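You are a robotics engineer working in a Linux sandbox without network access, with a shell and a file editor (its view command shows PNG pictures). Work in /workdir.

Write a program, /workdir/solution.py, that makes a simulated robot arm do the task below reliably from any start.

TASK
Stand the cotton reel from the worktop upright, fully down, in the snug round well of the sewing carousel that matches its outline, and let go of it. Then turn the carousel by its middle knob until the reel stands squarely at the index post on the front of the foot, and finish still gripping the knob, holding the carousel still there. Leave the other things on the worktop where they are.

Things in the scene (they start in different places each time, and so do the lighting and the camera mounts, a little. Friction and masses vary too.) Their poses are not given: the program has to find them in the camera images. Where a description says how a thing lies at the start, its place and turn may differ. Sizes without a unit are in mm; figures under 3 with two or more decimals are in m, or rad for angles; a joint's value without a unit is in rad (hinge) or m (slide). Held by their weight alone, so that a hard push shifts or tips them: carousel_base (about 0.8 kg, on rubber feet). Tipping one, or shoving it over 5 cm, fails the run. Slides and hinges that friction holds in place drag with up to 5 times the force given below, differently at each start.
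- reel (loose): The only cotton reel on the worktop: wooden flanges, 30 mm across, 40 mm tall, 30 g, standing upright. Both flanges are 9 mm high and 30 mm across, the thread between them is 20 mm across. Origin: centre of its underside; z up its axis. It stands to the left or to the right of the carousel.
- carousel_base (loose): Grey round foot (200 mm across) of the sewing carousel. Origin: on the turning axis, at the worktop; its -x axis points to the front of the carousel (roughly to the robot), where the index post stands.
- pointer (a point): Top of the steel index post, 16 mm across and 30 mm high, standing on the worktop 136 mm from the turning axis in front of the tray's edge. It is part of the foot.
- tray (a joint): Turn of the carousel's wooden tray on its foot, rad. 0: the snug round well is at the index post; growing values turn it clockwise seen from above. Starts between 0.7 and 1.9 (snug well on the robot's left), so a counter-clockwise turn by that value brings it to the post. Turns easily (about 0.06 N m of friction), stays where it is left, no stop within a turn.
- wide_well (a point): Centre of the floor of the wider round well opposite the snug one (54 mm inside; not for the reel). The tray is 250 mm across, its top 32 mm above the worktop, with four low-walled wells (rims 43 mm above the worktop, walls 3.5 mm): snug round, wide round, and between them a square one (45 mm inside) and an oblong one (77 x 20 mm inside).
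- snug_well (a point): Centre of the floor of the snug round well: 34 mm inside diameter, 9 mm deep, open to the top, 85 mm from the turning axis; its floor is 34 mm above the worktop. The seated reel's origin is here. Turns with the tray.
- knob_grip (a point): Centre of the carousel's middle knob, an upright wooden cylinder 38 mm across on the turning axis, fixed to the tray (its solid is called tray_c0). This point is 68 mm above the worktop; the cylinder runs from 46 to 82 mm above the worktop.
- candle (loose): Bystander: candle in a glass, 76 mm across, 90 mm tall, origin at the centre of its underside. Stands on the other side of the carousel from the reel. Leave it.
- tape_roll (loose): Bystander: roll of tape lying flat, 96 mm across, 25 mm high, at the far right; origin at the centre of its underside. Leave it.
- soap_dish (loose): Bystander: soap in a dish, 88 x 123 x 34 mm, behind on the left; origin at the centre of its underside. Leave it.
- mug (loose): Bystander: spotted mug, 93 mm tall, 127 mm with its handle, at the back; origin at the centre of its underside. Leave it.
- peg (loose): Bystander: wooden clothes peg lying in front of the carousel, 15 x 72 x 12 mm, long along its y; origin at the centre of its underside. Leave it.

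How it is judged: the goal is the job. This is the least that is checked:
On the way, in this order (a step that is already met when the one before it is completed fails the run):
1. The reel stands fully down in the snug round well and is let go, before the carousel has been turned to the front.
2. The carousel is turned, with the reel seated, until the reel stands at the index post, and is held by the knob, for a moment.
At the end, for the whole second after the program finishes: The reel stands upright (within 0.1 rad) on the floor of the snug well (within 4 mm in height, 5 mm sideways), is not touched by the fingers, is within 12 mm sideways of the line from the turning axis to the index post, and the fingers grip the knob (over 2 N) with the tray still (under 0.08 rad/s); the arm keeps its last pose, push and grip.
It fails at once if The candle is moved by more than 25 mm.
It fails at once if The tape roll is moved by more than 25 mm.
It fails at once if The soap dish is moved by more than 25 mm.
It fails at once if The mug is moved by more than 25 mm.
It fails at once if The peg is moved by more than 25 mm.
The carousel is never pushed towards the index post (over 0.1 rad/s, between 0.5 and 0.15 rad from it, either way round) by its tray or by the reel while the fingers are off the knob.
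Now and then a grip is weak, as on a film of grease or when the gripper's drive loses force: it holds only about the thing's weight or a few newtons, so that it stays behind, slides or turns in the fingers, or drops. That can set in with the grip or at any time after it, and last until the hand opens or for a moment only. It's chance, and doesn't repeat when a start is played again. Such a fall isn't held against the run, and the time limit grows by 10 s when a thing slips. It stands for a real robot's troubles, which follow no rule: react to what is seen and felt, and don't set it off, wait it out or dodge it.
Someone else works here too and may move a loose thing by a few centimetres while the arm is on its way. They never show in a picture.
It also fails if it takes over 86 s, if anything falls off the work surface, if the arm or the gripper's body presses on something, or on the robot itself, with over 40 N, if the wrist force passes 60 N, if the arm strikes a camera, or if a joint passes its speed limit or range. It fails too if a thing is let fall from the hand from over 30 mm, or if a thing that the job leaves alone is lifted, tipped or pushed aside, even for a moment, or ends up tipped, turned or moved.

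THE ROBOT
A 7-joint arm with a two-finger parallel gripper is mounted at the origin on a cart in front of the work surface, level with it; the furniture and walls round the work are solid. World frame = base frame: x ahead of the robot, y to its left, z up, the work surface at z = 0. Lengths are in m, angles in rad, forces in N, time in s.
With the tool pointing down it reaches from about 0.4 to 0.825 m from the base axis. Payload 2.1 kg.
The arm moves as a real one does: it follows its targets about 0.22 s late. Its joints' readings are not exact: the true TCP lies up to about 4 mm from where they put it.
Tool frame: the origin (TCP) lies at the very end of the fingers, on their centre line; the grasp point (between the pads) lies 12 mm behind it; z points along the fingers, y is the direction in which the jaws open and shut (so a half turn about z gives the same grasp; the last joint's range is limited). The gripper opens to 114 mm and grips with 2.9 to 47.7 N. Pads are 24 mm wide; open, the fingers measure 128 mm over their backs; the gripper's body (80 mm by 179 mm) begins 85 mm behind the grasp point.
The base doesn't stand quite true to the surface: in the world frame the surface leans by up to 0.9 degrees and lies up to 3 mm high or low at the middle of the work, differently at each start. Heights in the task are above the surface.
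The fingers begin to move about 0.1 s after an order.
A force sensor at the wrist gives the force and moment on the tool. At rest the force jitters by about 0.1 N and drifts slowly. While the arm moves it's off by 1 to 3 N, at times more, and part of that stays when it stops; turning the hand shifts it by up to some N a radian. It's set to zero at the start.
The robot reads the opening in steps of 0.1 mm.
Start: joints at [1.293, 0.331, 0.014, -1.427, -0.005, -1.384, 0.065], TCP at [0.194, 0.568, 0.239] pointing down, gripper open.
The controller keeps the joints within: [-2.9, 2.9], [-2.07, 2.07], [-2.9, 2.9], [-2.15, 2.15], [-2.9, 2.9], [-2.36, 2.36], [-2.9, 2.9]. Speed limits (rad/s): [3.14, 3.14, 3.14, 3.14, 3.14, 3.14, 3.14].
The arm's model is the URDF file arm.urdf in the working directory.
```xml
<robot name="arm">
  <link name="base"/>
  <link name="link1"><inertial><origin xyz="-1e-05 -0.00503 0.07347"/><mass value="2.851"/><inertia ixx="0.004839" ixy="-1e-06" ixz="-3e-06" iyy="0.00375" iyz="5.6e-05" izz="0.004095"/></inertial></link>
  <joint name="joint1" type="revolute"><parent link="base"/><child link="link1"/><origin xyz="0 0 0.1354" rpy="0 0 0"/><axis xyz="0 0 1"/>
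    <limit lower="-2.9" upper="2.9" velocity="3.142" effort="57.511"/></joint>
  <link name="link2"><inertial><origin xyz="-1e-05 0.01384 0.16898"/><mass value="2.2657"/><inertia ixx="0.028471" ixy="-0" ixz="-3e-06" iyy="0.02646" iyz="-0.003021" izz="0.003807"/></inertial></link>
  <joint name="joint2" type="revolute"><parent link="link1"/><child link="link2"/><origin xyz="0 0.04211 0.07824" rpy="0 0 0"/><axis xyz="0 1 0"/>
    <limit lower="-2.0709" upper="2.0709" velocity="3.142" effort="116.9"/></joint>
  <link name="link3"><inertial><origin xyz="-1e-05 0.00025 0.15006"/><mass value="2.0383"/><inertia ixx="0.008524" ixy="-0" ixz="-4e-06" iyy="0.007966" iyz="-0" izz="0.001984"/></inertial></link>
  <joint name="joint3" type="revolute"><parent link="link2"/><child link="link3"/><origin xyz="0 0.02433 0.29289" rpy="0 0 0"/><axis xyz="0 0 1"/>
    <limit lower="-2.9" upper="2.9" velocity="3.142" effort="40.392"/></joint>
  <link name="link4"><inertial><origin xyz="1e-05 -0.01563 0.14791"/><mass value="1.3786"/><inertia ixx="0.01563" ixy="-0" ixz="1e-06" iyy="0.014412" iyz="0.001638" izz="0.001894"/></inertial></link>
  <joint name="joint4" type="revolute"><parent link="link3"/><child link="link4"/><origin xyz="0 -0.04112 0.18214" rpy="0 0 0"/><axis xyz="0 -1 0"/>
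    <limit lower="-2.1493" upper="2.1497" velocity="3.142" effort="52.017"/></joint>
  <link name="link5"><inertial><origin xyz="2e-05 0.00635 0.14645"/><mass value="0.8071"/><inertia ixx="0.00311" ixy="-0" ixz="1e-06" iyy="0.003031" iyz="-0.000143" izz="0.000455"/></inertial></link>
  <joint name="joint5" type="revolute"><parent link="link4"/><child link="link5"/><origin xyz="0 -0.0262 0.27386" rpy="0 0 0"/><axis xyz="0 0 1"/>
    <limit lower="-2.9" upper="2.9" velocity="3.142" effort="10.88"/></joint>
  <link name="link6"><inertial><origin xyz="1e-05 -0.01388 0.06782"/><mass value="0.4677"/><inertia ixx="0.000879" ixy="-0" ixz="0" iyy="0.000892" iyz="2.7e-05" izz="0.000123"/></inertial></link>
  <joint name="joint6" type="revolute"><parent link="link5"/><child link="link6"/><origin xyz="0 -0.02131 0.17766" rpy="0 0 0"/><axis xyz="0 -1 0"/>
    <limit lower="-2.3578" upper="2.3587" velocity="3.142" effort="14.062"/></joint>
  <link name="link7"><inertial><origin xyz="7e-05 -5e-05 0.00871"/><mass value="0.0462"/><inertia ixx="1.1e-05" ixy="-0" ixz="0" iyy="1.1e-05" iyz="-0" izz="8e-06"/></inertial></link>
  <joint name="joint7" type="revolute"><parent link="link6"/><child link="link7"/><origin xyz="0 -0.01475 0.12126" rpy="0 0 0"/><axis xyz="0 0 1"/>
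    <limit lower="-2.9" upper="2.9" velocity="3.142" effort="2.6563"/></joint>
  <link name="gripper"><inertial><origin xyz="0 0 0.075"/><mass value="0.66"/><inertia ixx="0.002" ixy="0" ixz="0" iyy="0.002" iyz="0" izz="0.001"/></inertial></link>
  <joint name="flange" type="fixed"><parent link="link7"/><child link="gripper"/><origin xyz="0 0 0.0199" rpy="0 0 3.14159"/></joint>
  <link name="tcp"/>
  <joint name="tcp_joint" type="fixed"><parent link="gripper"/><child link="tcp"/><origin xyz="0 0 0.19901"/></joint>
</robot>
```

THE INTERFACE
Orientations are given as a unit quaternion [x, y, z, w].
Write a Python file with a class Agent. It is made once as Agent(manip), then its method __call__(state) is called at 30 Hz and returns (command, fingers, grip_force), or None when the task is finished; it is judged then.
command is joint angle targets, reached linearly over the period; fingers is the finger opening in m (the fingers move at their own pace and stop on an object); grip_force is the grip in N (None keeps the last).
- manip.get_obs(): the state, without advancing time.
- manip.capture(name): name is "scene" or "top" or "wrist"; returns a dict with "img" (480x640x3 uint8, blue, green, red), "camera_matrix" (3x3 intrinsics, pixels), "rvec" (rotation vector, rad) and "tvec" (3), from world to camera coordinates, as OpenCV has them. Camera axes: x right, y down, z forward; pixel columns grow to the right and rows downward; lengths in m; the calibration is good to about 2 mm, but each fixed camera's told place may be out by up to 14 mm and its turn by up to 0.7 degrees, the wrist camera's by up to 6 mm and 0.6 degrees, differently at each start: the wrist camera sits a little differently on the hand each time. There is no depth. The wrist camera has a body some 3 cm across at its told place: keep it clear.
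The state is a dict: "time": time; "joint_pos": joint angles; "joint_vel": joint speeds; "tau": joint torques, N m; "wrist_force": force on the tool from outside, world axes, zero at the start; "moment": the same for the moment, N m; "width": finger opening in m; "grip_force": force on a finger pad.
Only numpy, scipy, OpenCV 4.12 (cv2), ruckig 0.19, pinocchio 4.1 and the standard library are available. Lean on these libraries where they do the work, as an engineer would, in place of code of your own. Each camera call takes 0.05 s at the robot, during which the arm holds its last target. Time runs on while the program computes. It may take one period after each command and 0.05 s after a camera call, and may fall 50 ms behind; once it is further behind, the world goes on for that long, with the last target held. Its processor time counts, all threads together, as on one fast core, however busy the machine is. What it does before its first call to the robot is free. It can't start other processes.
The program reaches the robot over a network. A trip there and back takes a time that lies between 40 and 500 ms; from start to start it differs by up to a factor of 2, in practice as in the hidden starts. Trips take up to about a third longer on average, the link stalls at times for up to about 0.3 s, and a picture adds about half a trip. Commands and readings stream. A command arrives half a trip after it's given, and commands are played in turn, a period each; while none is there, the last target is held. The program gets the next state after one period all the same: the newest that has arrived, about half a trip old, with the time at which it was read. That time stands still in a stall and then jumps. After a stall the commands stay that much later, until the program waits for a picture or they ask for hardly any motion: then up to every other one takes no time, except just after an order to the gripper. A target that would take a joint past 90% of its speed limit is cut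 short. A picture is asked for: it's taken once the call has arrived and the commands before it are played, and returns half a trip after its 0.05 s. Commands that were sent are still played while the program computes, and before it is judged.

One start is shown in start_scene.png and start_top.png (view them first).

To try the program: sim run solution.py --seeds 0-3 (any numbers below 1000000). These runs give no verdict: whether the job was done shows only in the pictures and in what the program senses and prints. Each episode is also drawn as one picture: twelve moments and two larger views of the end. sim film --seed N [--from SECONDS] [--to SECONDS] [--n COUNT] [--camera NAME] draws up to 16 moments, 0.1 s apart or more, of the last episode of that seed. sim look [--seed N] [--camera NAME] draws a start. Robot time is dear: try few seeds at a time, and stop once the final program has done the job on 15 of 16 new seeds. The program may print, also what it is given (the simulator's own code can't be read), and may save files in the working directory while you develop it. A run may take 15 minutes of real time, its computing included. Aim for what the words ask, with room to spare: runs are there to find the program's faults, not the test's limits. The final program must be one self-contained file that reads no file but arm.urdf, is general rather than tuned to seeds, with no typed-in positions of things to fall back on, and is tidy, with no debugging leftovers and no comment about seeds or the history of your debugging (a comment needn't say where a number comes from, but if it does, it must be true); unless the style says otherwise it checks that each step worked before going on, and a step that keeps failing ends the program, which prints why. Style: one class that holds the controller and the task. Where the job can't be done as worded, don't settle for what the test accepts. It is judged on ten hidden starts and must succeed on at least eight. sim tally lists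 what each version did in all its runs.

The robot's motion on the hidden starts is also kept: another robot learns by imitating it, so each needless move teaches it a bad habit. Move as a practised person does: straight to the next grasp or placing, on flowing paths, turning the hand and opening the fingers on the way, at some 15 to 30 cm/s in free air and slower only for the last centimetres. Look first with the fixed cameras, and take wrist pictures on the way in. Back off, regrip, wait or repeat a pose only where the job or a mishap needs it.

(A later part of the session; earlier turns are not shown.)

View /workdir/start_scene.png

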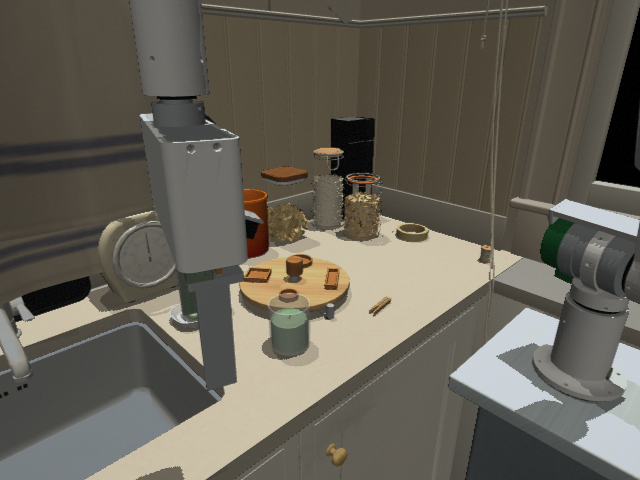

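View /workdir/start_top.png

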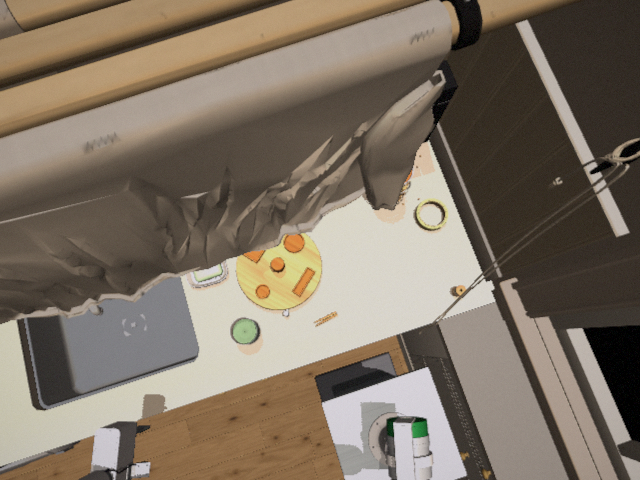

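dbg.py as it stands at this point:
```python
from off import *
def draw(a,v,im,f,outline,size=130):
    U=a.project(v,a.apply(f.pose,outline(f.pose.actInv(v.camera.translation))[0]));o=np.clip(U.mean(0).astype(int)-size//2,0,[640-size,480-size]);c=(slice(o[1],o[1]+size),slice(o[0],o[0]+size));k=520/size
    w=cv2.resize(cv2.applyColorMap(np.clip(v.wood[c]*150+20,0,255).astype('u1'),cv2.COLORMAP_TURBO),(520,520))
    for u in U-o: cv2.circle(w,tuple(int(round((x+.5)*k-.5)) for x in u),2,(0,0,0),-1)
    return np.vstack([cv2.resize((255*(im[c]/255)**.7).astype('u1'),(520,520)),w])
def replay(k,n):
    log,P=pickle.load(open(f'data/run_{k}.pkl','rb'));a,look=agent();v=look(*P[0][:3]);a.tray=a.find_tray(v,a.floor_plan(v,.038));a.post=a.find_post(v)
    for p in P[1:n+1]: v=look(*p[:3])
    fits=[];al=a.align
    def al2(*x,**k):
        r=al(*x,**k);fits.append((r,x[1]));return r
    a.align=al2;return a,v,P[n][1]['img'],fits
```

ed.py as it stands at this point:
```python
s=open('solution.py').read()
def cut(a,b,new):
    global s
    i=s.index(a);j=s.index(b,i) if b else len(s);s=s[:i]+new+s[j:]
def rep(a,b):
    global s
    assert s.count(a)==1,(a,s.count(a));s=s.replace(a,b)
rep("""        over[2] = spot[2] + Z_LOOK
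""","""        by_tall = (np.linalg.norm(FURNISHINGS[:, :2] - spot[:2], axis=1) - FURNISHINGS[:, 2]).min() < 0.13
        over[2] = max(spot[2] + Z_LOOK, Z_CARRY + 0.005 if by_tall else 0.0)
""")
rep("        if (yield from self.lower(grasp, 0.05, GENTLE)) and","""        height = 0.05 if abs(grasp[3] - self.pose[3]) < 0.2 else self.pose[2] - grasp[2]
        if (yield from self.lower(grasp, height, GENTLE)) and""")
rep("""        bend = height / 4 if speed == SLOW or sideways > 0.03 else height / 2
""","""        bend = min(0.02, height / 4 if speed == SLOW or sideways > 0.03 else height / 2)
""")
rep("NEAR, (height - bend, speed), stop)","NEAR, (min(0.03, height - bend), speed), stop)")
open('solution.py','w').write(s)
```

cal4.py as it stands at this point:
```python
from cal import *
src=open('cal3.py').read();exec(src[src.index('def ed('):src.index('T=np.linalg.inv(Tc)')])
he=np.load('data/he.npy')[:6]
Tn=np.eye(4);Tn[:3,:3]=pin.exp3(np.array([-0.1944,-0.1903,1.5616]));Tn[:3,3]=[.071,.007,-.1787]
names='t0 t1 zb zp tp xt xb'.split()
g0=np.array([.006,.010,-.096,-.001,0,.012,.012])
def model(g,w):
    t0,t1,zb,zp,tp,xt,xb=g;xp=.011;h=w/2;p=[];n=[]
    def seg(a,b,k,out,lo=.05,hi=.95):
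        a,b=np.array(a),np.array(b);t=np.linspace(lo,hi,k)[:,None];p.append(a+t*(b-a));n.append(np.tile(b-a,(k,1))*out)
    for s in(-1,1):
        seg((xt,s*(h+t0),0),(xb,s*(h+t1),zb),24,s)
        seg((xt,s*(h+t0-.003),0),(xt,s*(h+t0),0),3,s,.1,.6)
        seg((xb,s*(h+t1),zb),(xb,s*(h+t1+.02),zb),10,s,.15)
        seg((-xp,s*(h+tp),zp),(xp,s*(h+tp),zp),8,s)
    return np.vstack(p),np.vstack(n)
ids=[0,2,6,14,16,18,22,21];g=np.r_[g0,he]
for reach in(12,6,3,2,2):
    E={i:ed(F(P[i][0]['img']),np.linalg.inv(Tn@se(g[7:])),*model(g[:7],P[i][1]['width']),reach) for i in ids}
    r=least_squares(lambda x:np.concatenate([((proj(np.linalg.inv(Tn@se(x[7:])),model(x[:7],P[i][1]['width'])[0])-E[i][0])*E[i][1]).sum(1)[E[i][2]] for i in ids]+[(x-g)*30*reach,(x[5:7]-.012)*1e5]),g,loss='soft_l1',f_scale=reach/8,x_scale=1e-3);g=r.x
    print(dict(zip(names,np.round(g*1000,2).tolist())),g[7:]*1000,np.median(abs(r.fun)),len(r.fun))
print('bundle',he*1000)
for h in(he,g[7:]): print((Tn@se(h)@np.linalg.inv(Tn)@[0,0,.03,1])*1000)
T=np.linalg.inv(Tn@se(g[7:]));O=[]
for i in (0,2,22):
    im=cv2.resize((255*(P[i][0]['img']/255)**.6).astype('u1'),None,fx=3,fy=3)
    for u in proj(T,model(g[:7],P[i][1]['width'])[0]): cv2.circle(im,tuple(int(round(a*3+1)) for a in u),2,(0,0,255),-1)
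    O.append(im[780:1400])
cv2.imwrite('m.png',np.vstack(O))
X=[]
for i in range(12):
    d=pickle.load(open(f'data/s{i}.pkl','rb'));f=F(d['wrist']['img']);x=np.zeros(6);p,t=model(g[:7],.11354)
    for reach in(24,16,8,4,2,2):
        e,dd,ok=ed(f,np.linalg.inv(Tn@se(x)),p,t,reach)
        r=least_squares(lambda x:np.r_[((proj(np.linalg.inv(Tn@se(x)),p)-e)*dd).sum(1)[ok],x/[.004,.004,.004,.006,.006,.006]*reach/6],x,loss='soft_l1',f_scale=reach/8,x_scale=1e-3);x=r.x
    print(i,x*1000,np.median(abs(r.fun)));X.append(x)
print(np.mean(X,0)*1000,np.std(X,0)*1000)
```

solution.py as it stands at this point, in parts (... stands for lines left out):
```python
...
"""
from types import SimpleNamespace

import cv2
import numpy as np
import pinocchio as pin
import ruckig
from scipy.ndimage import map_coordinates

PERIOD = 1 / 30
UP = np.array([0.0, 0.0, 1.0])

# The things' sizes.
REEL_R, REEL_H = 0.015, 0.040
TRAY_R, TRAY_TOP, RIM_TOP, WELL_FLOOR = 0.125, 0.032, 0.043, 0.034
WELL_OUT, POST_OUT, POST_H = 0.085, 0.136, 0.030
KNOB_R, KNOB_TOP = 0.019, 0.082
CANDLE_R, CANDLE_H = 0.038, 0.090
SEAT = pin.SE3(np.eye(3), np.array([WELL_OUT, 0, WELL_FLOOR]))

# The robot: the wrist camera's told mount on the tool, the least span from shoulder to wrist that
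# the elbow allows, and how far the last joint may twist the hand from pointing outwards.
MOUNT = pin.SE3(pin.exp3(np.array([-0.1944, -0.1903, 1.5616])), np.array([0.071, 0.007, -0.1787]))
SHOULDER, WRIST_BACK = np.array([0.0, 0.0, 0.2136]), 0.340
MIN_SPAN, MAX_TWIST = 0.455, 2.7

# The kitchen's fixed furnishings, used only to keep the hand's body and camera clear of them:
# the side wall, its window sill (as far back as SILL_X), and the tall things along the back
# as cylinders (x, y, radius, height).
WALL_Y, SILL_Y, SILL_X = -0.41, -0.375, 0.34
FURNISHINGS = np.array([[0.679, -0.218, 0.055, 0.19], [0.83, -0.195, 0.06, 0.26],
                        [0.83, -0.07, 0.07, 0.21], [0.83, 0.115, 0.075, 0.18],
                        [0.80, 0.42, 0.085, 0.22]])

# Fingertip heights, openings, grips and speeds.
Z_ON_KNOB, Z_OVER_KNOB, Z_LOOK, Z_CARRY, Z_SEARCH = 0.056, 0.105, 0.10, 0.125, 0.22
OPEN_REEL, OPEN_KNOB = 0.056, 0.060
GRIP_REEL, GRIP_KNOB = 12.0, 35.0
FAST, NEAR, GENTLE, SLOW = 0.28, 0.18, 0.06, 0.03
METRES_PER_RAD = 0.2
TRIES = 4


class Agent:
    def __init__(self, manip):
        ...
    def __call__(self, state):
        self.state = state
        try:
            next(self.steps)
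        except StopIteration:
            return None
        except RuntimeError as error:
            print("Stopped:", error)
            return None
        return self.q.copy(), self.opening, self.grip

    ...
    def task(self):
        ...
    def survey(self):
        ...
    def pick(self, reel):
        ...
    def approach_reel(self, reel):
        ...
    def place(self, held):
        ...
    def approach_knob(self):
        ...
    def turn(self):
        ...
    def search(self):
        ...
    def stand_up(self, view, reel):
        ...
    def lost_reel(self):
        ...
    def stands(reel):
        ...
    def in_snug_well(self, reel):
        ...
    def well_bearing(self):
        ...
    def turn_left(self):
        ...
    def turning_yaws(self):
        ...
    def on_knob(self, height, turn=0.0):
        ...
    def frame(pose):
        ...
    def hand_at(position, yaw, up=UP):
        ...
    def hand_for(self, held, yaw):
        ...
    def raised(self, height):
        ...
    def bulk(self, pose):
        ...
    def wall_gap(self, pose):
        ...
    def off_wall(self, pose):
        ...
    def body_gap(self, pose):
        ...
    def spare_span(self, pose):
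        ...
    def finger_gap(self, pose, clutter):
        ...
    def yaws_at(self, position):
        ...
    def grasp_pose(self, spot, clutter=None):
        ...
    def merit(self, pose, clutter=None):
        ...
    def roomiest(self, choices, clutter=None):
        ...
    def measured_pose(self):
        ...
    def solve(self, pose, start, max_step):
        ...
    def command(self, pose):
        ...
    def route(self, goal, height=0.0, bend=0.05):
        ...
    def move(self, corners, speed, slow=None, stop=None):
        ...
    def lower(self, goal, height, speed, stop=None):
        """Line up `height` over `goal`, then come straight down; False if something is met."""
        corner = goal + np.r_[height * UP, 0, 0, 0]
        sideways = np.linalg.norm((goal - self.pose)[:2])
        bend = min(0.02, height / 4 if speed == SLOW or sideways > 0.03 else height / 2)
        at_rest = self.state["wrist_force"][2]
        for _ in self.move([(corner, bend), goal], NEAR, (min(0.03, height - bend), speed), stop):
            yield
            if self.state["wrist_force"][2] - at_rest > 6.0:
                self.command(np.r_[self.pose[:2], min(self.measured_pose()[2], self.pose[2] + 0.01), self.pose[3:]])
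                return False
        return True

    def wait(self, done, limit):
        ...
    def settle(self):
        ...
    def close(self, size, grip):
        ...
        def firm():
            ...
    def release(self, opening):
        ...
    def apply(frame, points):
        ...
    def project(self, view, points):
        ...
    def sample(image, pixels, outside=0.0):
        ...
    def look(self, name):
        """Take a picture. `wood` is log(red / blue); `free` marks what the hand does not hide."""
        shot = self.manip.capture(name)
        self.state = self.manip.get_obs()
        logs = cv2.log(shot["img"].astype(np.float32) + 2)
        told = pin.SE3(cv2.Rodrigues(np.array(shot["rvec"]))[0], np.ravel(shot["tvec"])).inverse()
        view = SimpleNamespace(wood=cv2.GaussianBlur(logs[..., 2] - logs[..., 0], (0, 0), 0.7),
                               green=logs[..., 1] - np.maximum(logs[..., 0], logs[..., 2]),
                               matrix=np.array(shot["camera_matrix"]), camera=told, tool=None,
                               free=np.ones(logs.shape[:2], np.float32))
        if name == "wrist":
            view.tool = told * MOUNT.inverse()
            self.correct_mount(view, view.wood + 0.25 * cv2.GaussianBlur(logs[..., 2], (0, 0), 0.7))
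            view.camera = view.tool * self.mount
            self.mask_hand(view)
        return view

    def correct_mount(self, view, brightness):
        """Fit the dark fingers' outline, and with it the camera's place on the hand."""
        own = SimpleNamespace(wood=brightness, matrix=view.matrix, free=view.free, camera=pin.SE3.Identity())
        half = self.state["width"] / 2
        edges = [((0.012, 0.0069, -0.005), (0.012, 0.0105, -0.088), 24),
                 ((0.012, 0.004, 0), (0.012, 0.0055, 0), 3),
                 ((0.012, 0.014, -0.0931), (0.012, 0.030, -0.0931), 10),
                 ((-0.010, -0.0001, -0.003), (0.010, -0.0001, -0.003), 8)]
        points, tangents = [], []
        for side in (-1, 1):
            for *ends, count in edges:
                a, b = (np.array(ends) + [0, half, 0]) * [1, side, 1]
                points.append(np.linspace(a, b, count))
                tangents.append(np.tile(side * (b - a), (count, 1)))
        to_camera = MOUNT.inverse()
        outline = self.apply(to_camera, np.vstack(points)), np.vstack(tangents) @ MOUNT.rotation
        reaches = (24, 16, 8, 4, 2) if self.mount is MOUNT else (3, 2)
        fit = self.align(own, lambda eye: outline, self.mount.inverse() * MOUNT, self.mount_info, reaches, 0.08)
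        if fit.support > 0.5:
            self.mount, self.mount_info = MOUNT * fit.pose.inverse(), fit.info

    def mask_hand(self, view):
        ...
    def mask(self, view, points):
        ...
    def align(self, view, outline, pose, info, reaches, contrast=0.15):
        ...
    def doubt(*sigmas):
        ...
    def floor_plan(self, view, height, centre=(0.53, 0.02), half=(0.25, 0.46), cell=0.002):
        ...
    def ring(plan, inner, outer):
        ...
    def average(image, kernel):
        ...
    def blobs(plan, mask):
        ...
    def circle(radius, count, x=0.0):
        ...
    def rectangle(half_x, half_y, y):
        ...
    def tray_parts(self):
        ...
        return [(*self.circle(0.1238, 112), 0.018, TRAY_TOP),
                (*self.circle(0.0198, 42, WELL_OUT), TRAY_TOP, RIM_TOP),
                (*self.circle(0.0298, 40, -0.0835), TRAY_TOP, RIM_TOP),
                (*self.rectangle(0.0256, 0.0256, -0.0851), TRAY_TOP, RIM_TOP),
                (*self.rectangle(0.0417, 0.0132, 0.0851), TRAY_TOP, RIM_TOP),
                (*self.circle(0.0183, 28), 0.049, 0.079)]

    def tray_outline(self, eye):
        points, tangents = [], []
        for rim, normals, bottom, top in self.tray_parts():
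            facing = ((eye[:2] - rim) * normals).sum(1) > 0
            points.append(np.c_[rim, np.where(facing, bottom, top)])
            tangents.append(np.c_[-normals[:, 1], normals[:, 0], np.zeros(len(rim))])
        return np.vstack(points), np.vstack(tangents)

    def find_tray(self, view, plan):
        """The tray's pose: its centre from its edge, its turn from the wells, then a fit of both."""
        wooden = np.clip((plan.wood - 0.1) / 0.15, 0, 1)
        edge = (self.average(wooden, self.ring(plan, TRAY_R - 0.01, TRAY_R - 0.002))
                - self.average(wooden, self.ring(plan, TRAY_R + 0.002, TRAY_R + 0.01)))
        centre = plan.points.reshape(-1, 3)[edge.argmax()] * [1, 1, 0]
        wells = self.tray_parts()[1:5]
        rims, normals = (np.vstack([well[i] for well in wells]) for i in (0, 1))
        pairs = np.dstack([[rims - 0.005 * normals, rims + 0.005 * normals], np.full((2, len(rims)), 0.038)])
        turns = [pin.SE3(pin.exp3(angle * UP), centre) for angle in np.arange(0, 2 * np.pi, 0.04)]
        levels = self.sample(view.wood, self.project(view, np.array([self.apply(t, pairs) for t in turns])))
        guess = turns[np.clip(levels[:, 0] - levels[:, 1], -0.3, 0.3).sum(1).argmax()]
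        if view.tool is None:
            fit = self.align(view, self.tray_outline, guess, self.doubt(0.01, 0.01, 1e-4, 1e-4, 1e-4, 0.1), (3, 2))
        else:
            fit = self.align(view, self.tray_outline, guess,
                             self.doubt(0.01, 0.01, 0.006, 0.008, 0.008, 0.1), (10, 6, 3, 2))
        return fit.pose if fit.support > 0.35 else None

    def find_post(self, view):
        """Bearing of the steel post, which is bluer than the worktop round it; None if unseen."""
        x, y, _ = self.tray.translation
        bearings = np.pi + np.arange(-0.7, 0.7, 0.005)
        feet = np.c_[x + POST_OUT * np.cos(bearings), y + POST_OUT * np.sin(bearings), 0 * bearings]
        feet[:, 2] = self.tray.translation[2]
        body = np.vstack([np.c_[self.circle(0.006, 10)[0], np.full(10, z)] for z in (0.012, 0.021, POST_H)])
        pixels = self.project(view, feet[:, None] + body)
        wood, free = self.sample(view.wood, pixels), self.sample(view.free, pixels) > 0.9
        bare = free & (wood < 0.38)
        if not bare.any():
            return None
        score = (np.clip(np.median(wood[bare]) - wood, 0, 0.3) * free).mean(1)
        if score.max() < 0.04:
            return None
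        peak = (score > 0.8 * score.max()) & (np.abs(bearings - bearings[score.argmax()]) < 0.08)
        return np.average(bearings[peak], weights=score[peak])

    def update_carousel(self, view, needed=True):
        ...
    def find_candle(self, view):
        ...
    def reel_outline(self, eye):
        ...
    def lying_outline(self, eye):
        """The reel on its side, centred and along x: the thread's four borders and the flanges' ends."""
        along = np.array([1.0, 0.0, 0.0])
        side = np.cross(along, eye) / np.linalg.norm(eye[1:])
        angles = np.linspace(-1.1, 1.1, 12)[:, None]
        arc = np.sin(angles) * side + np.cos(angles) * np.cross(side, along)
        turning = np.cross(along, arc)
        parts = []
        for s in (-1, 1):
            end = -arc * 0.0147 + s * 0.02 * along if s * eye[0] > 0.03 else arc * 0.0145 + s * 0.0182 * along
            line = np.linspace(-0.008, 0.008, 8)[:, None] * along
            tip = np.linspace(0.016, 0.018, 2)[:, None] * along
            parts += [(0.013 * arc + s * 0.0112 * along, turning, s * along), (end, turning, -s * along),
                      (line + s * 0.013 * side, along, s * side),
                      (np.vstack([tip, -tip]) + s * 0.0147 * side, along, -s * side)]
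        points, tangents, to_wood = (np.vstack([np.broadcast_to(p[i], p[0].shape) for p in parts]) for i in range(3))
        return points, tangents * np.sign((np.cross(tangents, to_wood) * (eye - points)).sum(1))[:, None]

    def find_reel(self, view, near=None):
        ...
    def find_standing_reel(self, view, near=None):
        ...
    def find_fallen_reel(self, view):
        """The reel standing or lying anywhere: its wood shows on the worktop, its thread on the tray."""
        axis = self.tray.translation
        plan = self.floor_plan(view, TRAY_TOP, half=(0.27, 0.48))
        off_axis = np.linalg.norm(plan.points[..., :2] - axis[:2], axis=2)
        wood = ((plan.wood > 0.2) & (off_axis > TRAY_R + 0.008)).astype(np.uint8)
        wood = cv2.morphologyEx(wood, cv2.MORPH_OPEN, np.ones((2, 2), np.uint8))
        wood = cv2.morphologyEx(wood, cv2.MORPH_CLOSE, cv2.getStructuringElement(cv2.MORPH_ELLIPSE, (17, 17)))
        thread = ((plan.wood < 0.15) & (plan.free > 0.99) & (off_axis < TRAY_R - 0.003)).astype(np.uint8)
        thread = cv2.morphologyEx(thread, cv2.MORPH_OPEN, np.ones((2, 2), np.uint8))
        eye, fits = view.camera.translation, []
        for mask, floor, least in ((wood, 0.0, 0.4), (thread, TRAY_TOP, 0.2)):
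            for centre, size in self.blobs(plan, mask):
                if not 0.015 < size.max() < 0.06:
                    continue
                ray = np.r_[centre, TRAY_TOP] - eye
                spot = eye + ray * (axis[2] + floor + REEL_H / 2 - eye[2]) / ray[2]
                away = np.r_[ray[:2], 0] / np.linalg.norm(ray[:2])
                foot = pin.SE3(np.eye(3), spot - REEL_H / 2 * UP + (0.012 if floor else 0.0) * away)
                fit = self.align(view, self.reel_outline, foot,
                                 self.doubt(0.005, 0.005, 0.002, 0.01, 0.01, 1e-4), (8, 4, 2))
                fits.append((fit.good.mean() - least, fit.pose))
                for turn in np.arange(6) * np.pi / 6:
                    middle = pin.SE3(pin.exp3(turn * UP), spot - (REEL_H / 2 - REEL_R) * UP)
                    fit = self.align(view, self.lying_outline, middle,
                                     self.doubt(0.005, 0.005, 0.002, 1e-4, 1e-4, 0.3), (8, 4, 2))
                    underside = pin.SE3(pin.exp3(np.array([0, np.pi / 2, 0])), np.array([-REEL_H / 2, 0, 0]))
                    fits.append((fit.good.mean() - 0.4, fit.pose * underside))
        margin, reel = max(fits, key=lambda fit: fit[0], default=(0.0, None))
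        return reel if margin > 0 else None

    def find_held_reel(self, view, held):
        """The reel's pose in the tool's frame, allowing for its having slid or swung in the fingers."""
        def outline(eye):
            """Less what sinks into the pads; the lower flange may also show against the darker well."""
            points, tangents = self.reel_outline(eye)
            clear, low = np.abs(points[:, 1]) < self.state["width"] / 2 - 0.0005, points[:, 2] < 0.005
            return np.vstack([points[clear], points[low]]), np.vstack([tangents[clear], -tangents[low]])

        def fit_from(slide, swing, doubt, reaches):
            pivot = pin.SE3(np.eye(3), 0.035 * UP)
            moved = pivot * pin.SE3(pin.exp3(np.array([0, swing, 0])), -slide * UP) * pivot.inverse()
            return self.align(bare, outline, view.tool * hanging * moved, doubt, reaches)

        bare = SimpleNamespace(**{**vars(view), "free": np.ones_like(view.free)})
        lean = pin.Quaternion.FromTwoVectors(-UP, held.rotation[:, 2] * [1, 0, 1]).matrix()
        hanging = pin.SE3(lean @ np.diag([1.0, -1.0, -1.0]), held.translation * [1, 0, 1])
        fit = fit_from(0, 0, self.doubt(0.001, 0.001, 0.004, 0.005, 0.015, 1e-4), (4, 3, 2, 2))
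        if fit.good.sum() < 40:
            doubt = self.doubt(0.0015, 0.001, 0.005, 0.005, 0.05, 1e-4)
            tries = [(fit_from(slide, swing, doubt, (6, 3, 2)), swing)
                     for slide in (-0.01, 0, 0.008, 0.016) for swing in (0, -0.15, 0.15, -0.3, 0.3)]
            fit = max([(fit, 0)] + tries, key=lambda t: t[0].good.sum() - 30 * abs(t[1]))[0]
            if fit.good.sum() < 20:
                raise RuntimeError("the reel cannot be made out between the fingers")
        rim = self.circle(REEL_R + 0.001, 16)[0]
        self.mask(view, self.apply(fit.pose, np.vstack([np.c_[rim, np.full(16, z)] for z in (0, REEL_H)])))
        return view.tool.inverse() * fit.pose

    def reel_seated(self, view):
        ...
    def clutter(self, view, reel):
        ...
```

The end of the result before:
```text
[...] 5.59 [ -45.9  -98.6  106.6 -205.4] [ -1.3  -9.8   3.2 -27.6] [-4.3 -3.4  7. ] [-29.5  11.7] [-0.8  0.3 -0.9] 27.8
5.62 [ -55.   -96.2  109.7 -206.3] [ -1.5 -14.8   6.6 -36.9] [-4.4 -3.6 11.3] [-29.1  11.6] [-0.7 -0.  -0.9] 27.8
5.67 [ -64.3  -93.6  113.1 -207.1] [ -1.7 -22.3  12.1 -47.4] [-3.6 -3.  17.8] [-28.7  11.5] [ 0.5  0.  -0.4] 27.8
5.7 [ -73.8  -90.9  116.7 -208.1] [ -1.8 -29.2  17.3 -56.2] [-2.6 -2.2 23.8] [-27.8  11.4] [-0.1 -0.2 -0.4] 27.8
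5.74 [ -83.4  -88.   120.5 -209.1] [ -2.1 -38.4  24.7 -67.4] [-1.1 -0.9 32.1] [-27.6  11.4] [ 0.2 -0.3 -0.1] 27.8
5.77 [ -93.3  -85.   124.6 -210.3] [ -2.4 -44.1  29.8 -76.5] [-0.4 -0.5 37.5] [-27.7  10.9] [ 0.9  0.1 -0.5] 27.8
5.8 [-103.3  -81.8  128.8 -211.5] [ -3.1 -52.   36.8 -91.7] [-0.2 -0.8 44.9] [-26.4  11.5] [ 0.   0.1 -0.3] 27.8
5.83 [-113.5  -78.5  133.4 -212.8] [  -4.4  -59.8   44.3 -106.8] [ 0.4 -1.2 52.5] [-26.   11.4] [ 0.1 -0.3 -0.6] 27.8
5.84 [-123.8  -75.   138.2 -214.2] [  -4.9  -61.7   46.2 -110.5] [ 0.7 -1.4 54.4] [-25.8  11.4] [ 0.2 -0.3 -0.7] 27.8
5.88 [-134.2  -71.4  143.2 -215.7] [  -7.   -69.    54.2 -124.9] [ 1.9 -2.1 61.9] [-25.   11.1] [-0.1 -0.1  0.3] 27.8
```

```bash
cd /workdir; python3 -c "
from dbg import *
O=[]
for k,n,c,ang in ((19219,3,(.5174,.2389,.012),65.5),(19219,4,(.5175,.2387,.012),65.3),(10916,3,(.4764,.133,.042),71.5),(10916,4,(.4764,.133,.042),71.5),(10916,5,(.4764,.133,.042),71.5)):
    a,v,im,fits=replay(k,n);c=np.array(c);ax=np.array([np.cos(np.radians(ang)),np.sin(np.radians(ang)),0])
    if k==19219:c=c+.02*ax
    e=v.camera.translation-c;up=e-ax*(e@ax);up/=np.linalg.norm(up);sd=np.cross(ax,up)
    s=np.arange(-.026,.026,.0001);t=np.arange(-.018,.018,.0001)
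    P=c+s[None,:,None]*ax+t[:,None,None]*sd+np.sqrt(np.maximum(.013**2-t**2,0))[:,None,None]*up
    U=a.project(v,P).astype('f4');w=cv2.remap(v.wood,U,None,1);pr=w[150:210].mean(0);m=(pr.max()+pr[260])/2
    print(k,n,np.degrees(np.arcsin(e@ax/np.linalg.norm(e))).round(),(s[1:][np.diff(pr>m)]*1000).round(1))
    O.append(np.vstack([(255*(cv2.remap(im,U,None,2)/255)**.7).astype('u1'),cv2.applyColorMap(np.clip(w*200,0,255).astype('u1'),cv2.COLORMAP_TURBO)]))
cv2.imwrite('m.png',np.hstack(O))"
```

View /workdir/m.png

```text
19219 3 12.0 [-18.8 -11.8  14.   21.6]
19219 4 11.0 [-18.7 -11.7  13.8  21.6]
10916 3 6.0 [-14.2  11.4]
10916 4 5.0 [-14.4  11.4]
10916 5 1.0 [-15.5  10.7]
```

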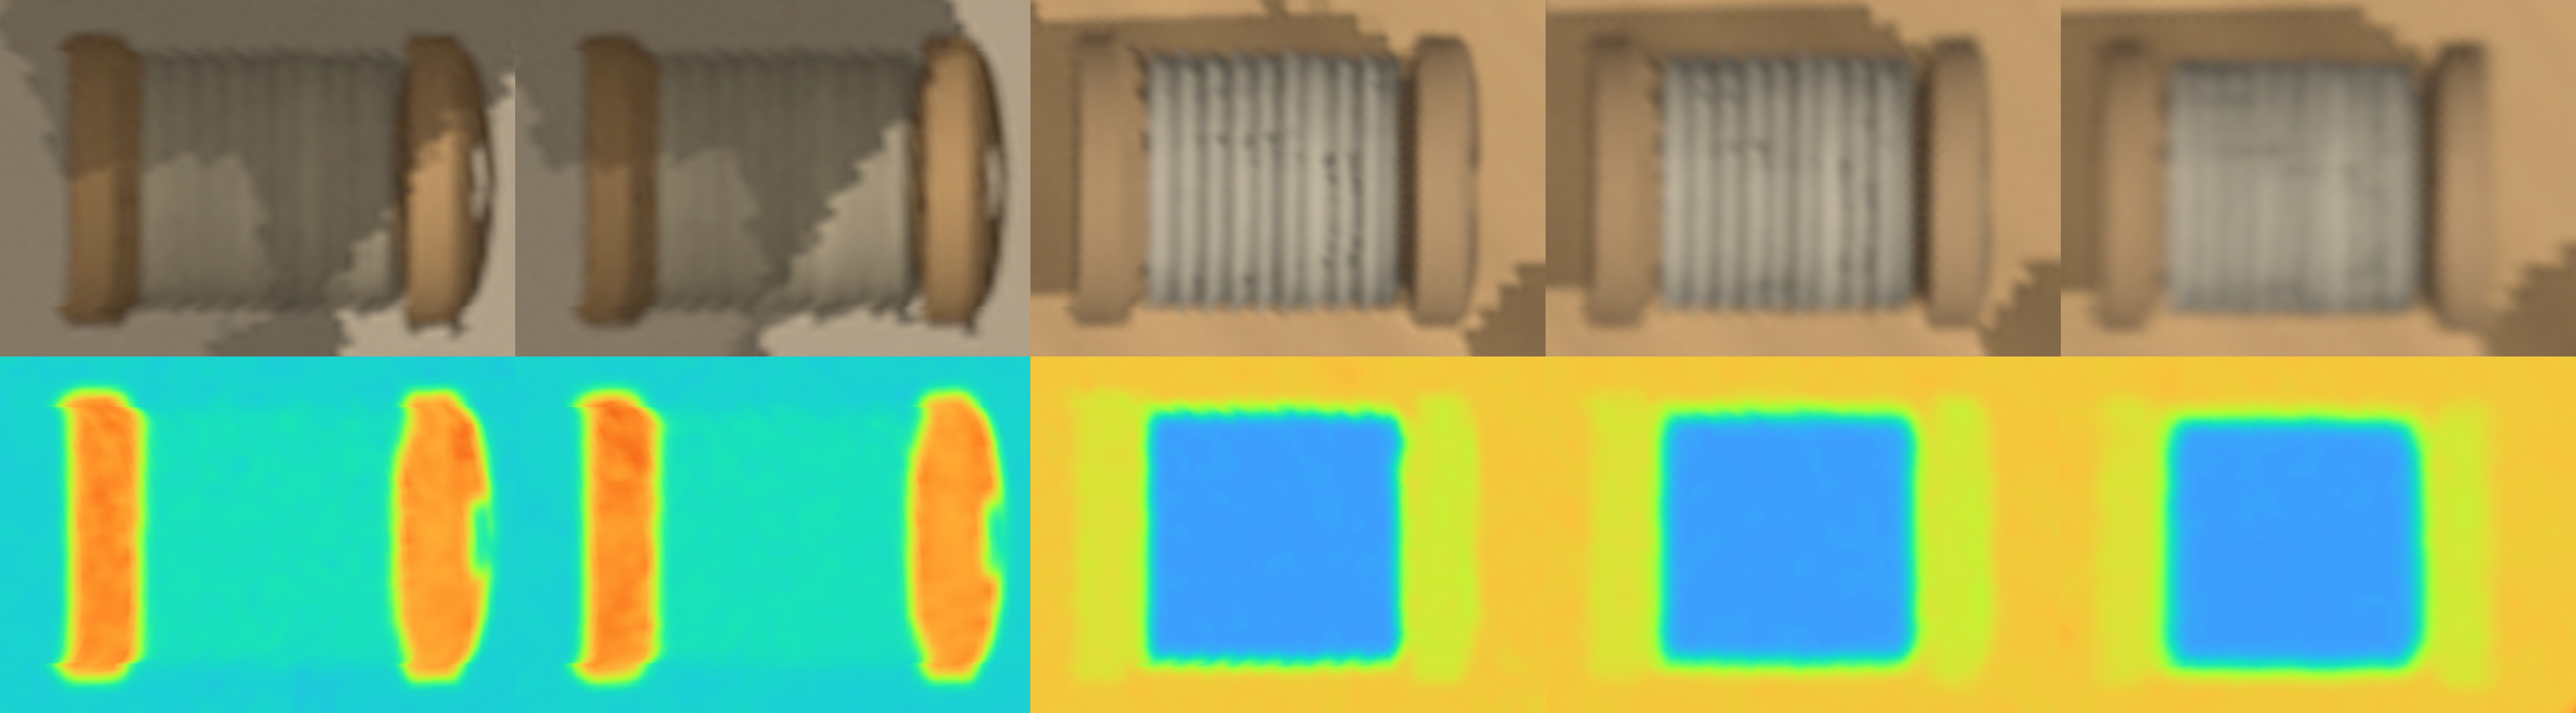

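```bash
cd /workdir; cat edh.py > ed.py; cat >> ed.py <<'E'
rep("GRIP_REEL, GRIP_KNOB = 12.0, 35.0","GRIP_REEL, GRIP_KNOB = 8.0, 35.0")
rep("MIN_SPAN, MAX_TWIST = 0.455, 2.7\n","MIN_SPAN, MAX_TWIST = 0.455, 2.7\n# The heavy joints stick as they set off; their targets run this far ahead to make up for it.\nFRICTION_LEAD = np.array([0.002, 0.0035, 0.0, 0.0035, 0.0, 0.0, 0.0])\n")
rep("""        self.state = state
        try:""","""        self.state, before = state, self.q
        try:""")
rep("        return self.q.copy(), self.opening, self.grip","""        speed = 0.0 if before is None else (self.q - before) / PERIOD
        return self.q + FRICTION_LEAD * np.tanh(speed / 0.01), self.opening, self.grip""")
rep("- at_rest > 6.0:","- at_rest > (4.0 if speed == SLOW else 6.0):")
cut("    def tray_outline","    def find_post",'''    def tray_outline(self, eye):
        points, tangents = [], []
        for rim, normals, bottom, top in self.tray_parts():
            facing = ((eye[:2] - rim) * normals).sum(1) > 0
            points.append(np.c_[rim, np.where(facing, bottom, top)])
            tangents.append(np.c_[-normals[:, 1], normals[:, 0], np.zeros(len(rim))])
        return np.vstack(points), np.vstack(tangents)

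    def find_tray(self, view, plan):
        """The tray's pose: its centre from its edge, its turn from the wells, then a fit of both."""
        wooden = np.clip((plan.wood - 0.1) / 0.15, 0, 1)
        edge = (self.average(wooden, self.ring(plan, TRAY_R - 0.01, TRAY_R - 0.002))
                - self.average(wooden, self.ring(plan, TRAY_R + 0.002, TRAY_R + 0.01)))
        centre = pin.SE3(np.eye(3), plan.points.reshape(-1, 3)[edge.argmax()] * [1, 1, 0])
        doubt, reaches = self.doubt(0.01, 0.01, 0.006, 0.008, 0.008, 0.1), (8, 4, 2)
        if view.tool is None:
            doubt, reaches = self.doubt(0.01, 0.01, 1e-4, 1e-4, 1e-4, 0.1), (3, 2)
        rim, *wells, _ = self.tray_parts()
        outer = len(rim[0])
        centre = self.align(view, lambda eye: [part[:outer] for part in self.tray_outline(eye)],
                            centre, doubt, (2 * reaches[0], *reaches)).pose.translation

        rims, normals = (np.vstack([well[i] for well in wells]) for i in (0, 1))
        pairs = np.dstack([[rims - 0.005 * normals, rims + 0.005 * normals], np.full((2, len(rims)), 0.038)])
        turns = [pin.SE3(pin.exp3(angle * UP), centre) for angle in np.arange(0, 2 * np.pi, 0.04)]
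        pixels = self.project(view, np.array([self.apply(turn, pairs) for turn in turns]))
        inside, outside = self.sample(view.wood, pixels).transpose(1, 0, 2)
        usable = (self.sample(view.free, pixels).min(axis=1) > 0.9) & (inside > 0.7)
        score = (np.clip(inside - outside, 0, 0.3) * usable).sum(1)
        peaks = np.flatnonzero(score == maximum_filter1d(score, 15, mode="wrap"))
        fits = [self.align(view, self.tray_outline, turns[i], doubt, reaches)
                for i in peaks[np.argsort(-score[peaks])][:3] if score[i] >= 0.7 * score.max()]
        on_wells = [fit.good[outer:outer + len(rims)].sum() for fit in fits]
        best = fits[np.argmax(on_wells)]
        return best.pose if max(on_wells) >= 30 and best.support > (0.35 if view.tool is None else 0.6) else None

''')
rep("import map_coordinates","import map_coordinates, maximum_filter1d")
rep("arc * 0.0145 + s * 0.0182 * along","arc * 0.014 + s * 0.0197 * along")
rep("(0.013 * arc + s * 0.0112 * along,","(0.0127 * arc + s * 0.0129 * along,")
rep("(line + s * 0.013 * side,","(line + s * 0.0127 * side,")
rep("for mask, floor, least in ((wood, 0.0, 0.4), (thread, TRAY_TOP, 0.2)):","for mask, floor, least in ((wood, 0.0, 0.4), (thread, TRAY_TOP, 0.22)):")
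rep("fits.append((fit.good.mean() - 0.4, fit.pose * underside))","fits.append((fit.good.mean() - 0.4 + 0.2 * self.windings(view, fit.pose), fit.pose * underside))")
rep("    def find_held_reel",'''    def windings(self, view, middle):
        """From -1 to 1: how much more the thread of a lying reel is ribbed along x than across."""
        x, y = np.meshgrid(*[np.arange(-0.009, 0.0091, 0.001)] * 2, indexing="ij")
        surface = np.stack([x, y, np.sqrt(0.0127 ** 2 - y ** 2)], axis=-1)
        light = self.sample(view.light, self.project(view, self.apply(middle, surface)))
        along, across = (np.median(np.abs(np.diff(light.mean(1 - k), 2))) for k in (0, 1))
        return (along - across) / (along + across + 1e-6)

    def find_held_reel''')
rep("                               green=logs","                               light=logs[..., 2], green=logs")
rep("self.correct_mount(view, view.wood + 0.25 * cv2.GaussianBlur(logs[..., 2], (0, 0), 0.7))","self.correct_mount(view)")
rep("def correct_mount(self, view, brightness):","def correct_mount(self, view):")
rep("        own = SimpleNamespace(wood=brightness,","        contrast = view.wood + 0.25 * cv2.GaussianBlur(view.light, (0, 0), 0.7)\n        own = SimpleNamespace(wood=contrast,")
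rep("pin.exp3(np.array([0, swing, 0])), -slide","pin.exp3(np.r_[swing, 0.0]), -slide")
cut("        fit = fit_from(0, 0,","        rim = self.circle(REEL_R + 0.001",'''        fit = fit_from(0, (0, 0), self.doubt(0.001, 0.001, 0.004, 0.015, 0.015, 1e-4), (4, 3, 2, 2))
        if fit.good.sum() < 45:
            doubt = self.doubt(0.0015, 0.0015, 0.005, 0.05, 0.05, 1e-4)
            swings = [(0, 0)] + [angle * axis for axis in np.eye(2) for angle in (-0.32, -0.16, 0.16, 0.32)]
            tries = [(fit_from(slide, swing, doubt, (6, 3, 2)), np.linalg.norm(swing))
                     for slide in (-0.01, 0, 0.008, 0.016) for swing in swings]
            fit = max([(fit, 0)] + tries, key=lambda t: t[0].good.sum() - 30 * t[1])[0]
            if fit.good.sum() < 20:
                raise RuntimeError("the reel cannot be made out between the fingers")
''')
open('solution.py','w').write(s)
E
python3 ed.py; cat > replay.py <<'E'
from dbg import *
import glob,sys
for fn in sorted(glob.glob('data/run_*.pkl')):
    log,P=pickle.load(open(fn,'rb'));a,look=agent();al=a.align;last=[]
    def al2(*x,**k):
        r=al(*x,**k)
        if len(r.good)==302:last.append(f'{r.good[112:274].sum()}|{r.support:.2f}')
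        return r
    a.align=al2;out=[]
    for i,p in enumerate(P):
        v=look(*p[:3]);last.clear()
        if i==0: a.tray=a.find_tray(v,a.floor_plan(v,.038));a.post=a.find_post(v)
        elif i>2:
            if p[2]['width']<.033: a.state=p[2];h=a.find_held_reel(v,pin.SE3(np.diag([1.,-1,-1]),np.array([0,0,.021]))) if '80465' not in fn else None;out.append(str(ps(h)))
            a.update_carousel(v,False)
        else: continue
        out.append(f'{np.degrees(a.well_bearing()):.0f}({",".join(last)})')
    print(fn[9:-4],*out)
for k,n in((10916,3),(10916,4),(10916,5),(10916,6),(19219,3),(19219,4)):
    a,v,im,fits=replay(k,n);a.update_carousel(v);fits.clear();print(ps(a.find_fallen_reel(v)),[(int(f.good.sum()),round(a.windings(v,f.pose),1)) for f,_ in fits if f.good.sum()>24])
for i in range(12):
    d=pickle.load(open(f'data/s{i}.pkl','rb'));a,look=agent();v=look('top',d['top'],d['st']);a.tray=a.find_tray(v,a.floor_plan(v,.038));print(round(np.degrees(a.well_bearing())),end=' ')
a,v,im,fits=replay(10916,2);r=a.find_reel(v,np.array([.42,.35,0]));a.pose=np.array([.42,.35,.1,1.24,0,0]);print(a.grasp_pose(r.translation),a.body_gap(a.hand_at(r.translation+[0,0,.021],1.24)),a.find_candle(v))
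E
python3 replay.py
```

```text
10916 111(145|0.86) 111(156|0.99) 111(162|1.00,162|1.00) 111(162|1.00,162|1.00) 111(99|0.90) 111(58|0.96)
1737 117(139|0.82) ([0.7, -0.3, 18.7], [-179.7, -0.0, -0.0]) 117(83|0.96) 117(119|0.93) 191(96|0.86)
19219 91(134|0.79) 91(14|0.41,3|0.28,2|0.28) 91(3|0.27,1|0.25,13|0.37) 91(2|0.03,1|0.03,1|0.04) ([0.6, -0.3, 20.1], [-179.8, 0.3, 0.0]) 92(64|0.96) 92(114|0.92) 191(96|0.87)
26956 137(100|0.63) 137(125|0.96) 137(3|0.25,0|0.23,8|0.31) ([-1.0, 11.0, 30.1], [163.1, 3.0, -0.7]) 137(88|0.97) 137(118|0.93) 183(95|0.88)
28771 81(82|0.54) ([0.7, -0.2, 18.0], [-179.4, -0.1, -0.0]) 81(64|0.86) 81(106|0.94) 162(89|0.86)
31067 151(143|0.82) ([1.3, -0.2, 18.4], [-179.6, 0.7, 0.0]) 151(108|0.97) 151(115|0.94) 198(99|0.87)
42181 67(156|0.86) ([1.6, -0.6, 18.4], [-178.9, 0.2, 0.0]) 67(65|0.97) 67(114|0.92) 175(96|0.86)
48547 137(134|0.80) ([0.9, -0.5, 19.2], [-179.5, 0.2, 0.0]) 136(86|0.92) 136(101|0.90) 195(89|0.84) 199(89|0.84)
52989 92(145|0.87) ([0.7, 0.2, 18.1], [179.5, -0.1, 0.0]) 92(56|0.97) 92(109|0.91) 177(95|0.89)
53626 64(117|0.73) ([0.9, -0.3, 19.7], [-179.7, 0.4, 0.0]) 65(81|0.99,4|0.48) 65(113|0.92) 157(100|0.88) 161(101|0.87)
60545 82(110|0.69) ([1.7, 0.2, 21.0], [179.6, 0.9, -0.0]) 82(58|0.98) 82(113|0.92) 163(100|0.86)
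80465 102(135|0.78) None 102(98|0.71) 102(97|0.82) 190(72|0.75)
85389 90(114|0.70) ([0.3, -0.8, 19.2], [-179.5, 0.2, 0.0]) 90(64|0.98) 91(113|0.93) 165(97|0.86)
([469.5, 112.6, 41.2], [-0.9, 90.0, 70.4]) [(31, np.float32(-0.9)), (40, np.float32(0.9)), (40, np.float32(0.9)), (31, np.float32(-0.9))]
([469.9, 112.4, 42.1], [-0.6, 90.0, 71.0]) [(39, np.float32(-0.8)), (40, np.float32(0.9)), (40, np.float32(0.9)), (38, np.float32(-0.8))]
([470.1, 111.4, 42.4], [178.8, 90.0, -109.5]) [(38, np.float32(-0.6)), (39, np.float32(0.5)), (40, np.float32(0.6)), (37, np.float32(-0.5))]
([469.7, 116.8, 44.8], [-179.9, 90.0, -108.8]) [(40, np.float32(0.4)), (40, np.float32(0.4))]
Traceback (most recent call last):
  File "/workdir/replay.py", line 20, in <module>
    a,v,im,fits=replay(k,n);a.update_carousel(v);fits.clear();print(ps(a.find_fallen_reel(v)),[(int(f.good.sum()),round(a.windings(v,f.pose),1)) for f,_ in fits if f.good.sum()>24])
                            ~~~~~~~~~~~~~~~~~^^^
  File "/workdir/solution.py", line 725, in update_carousel
    raise RuntimeError("the wrist camera cannot make out the carousel")
RuntimeError: the wrist camera cannot make out the carousel
```

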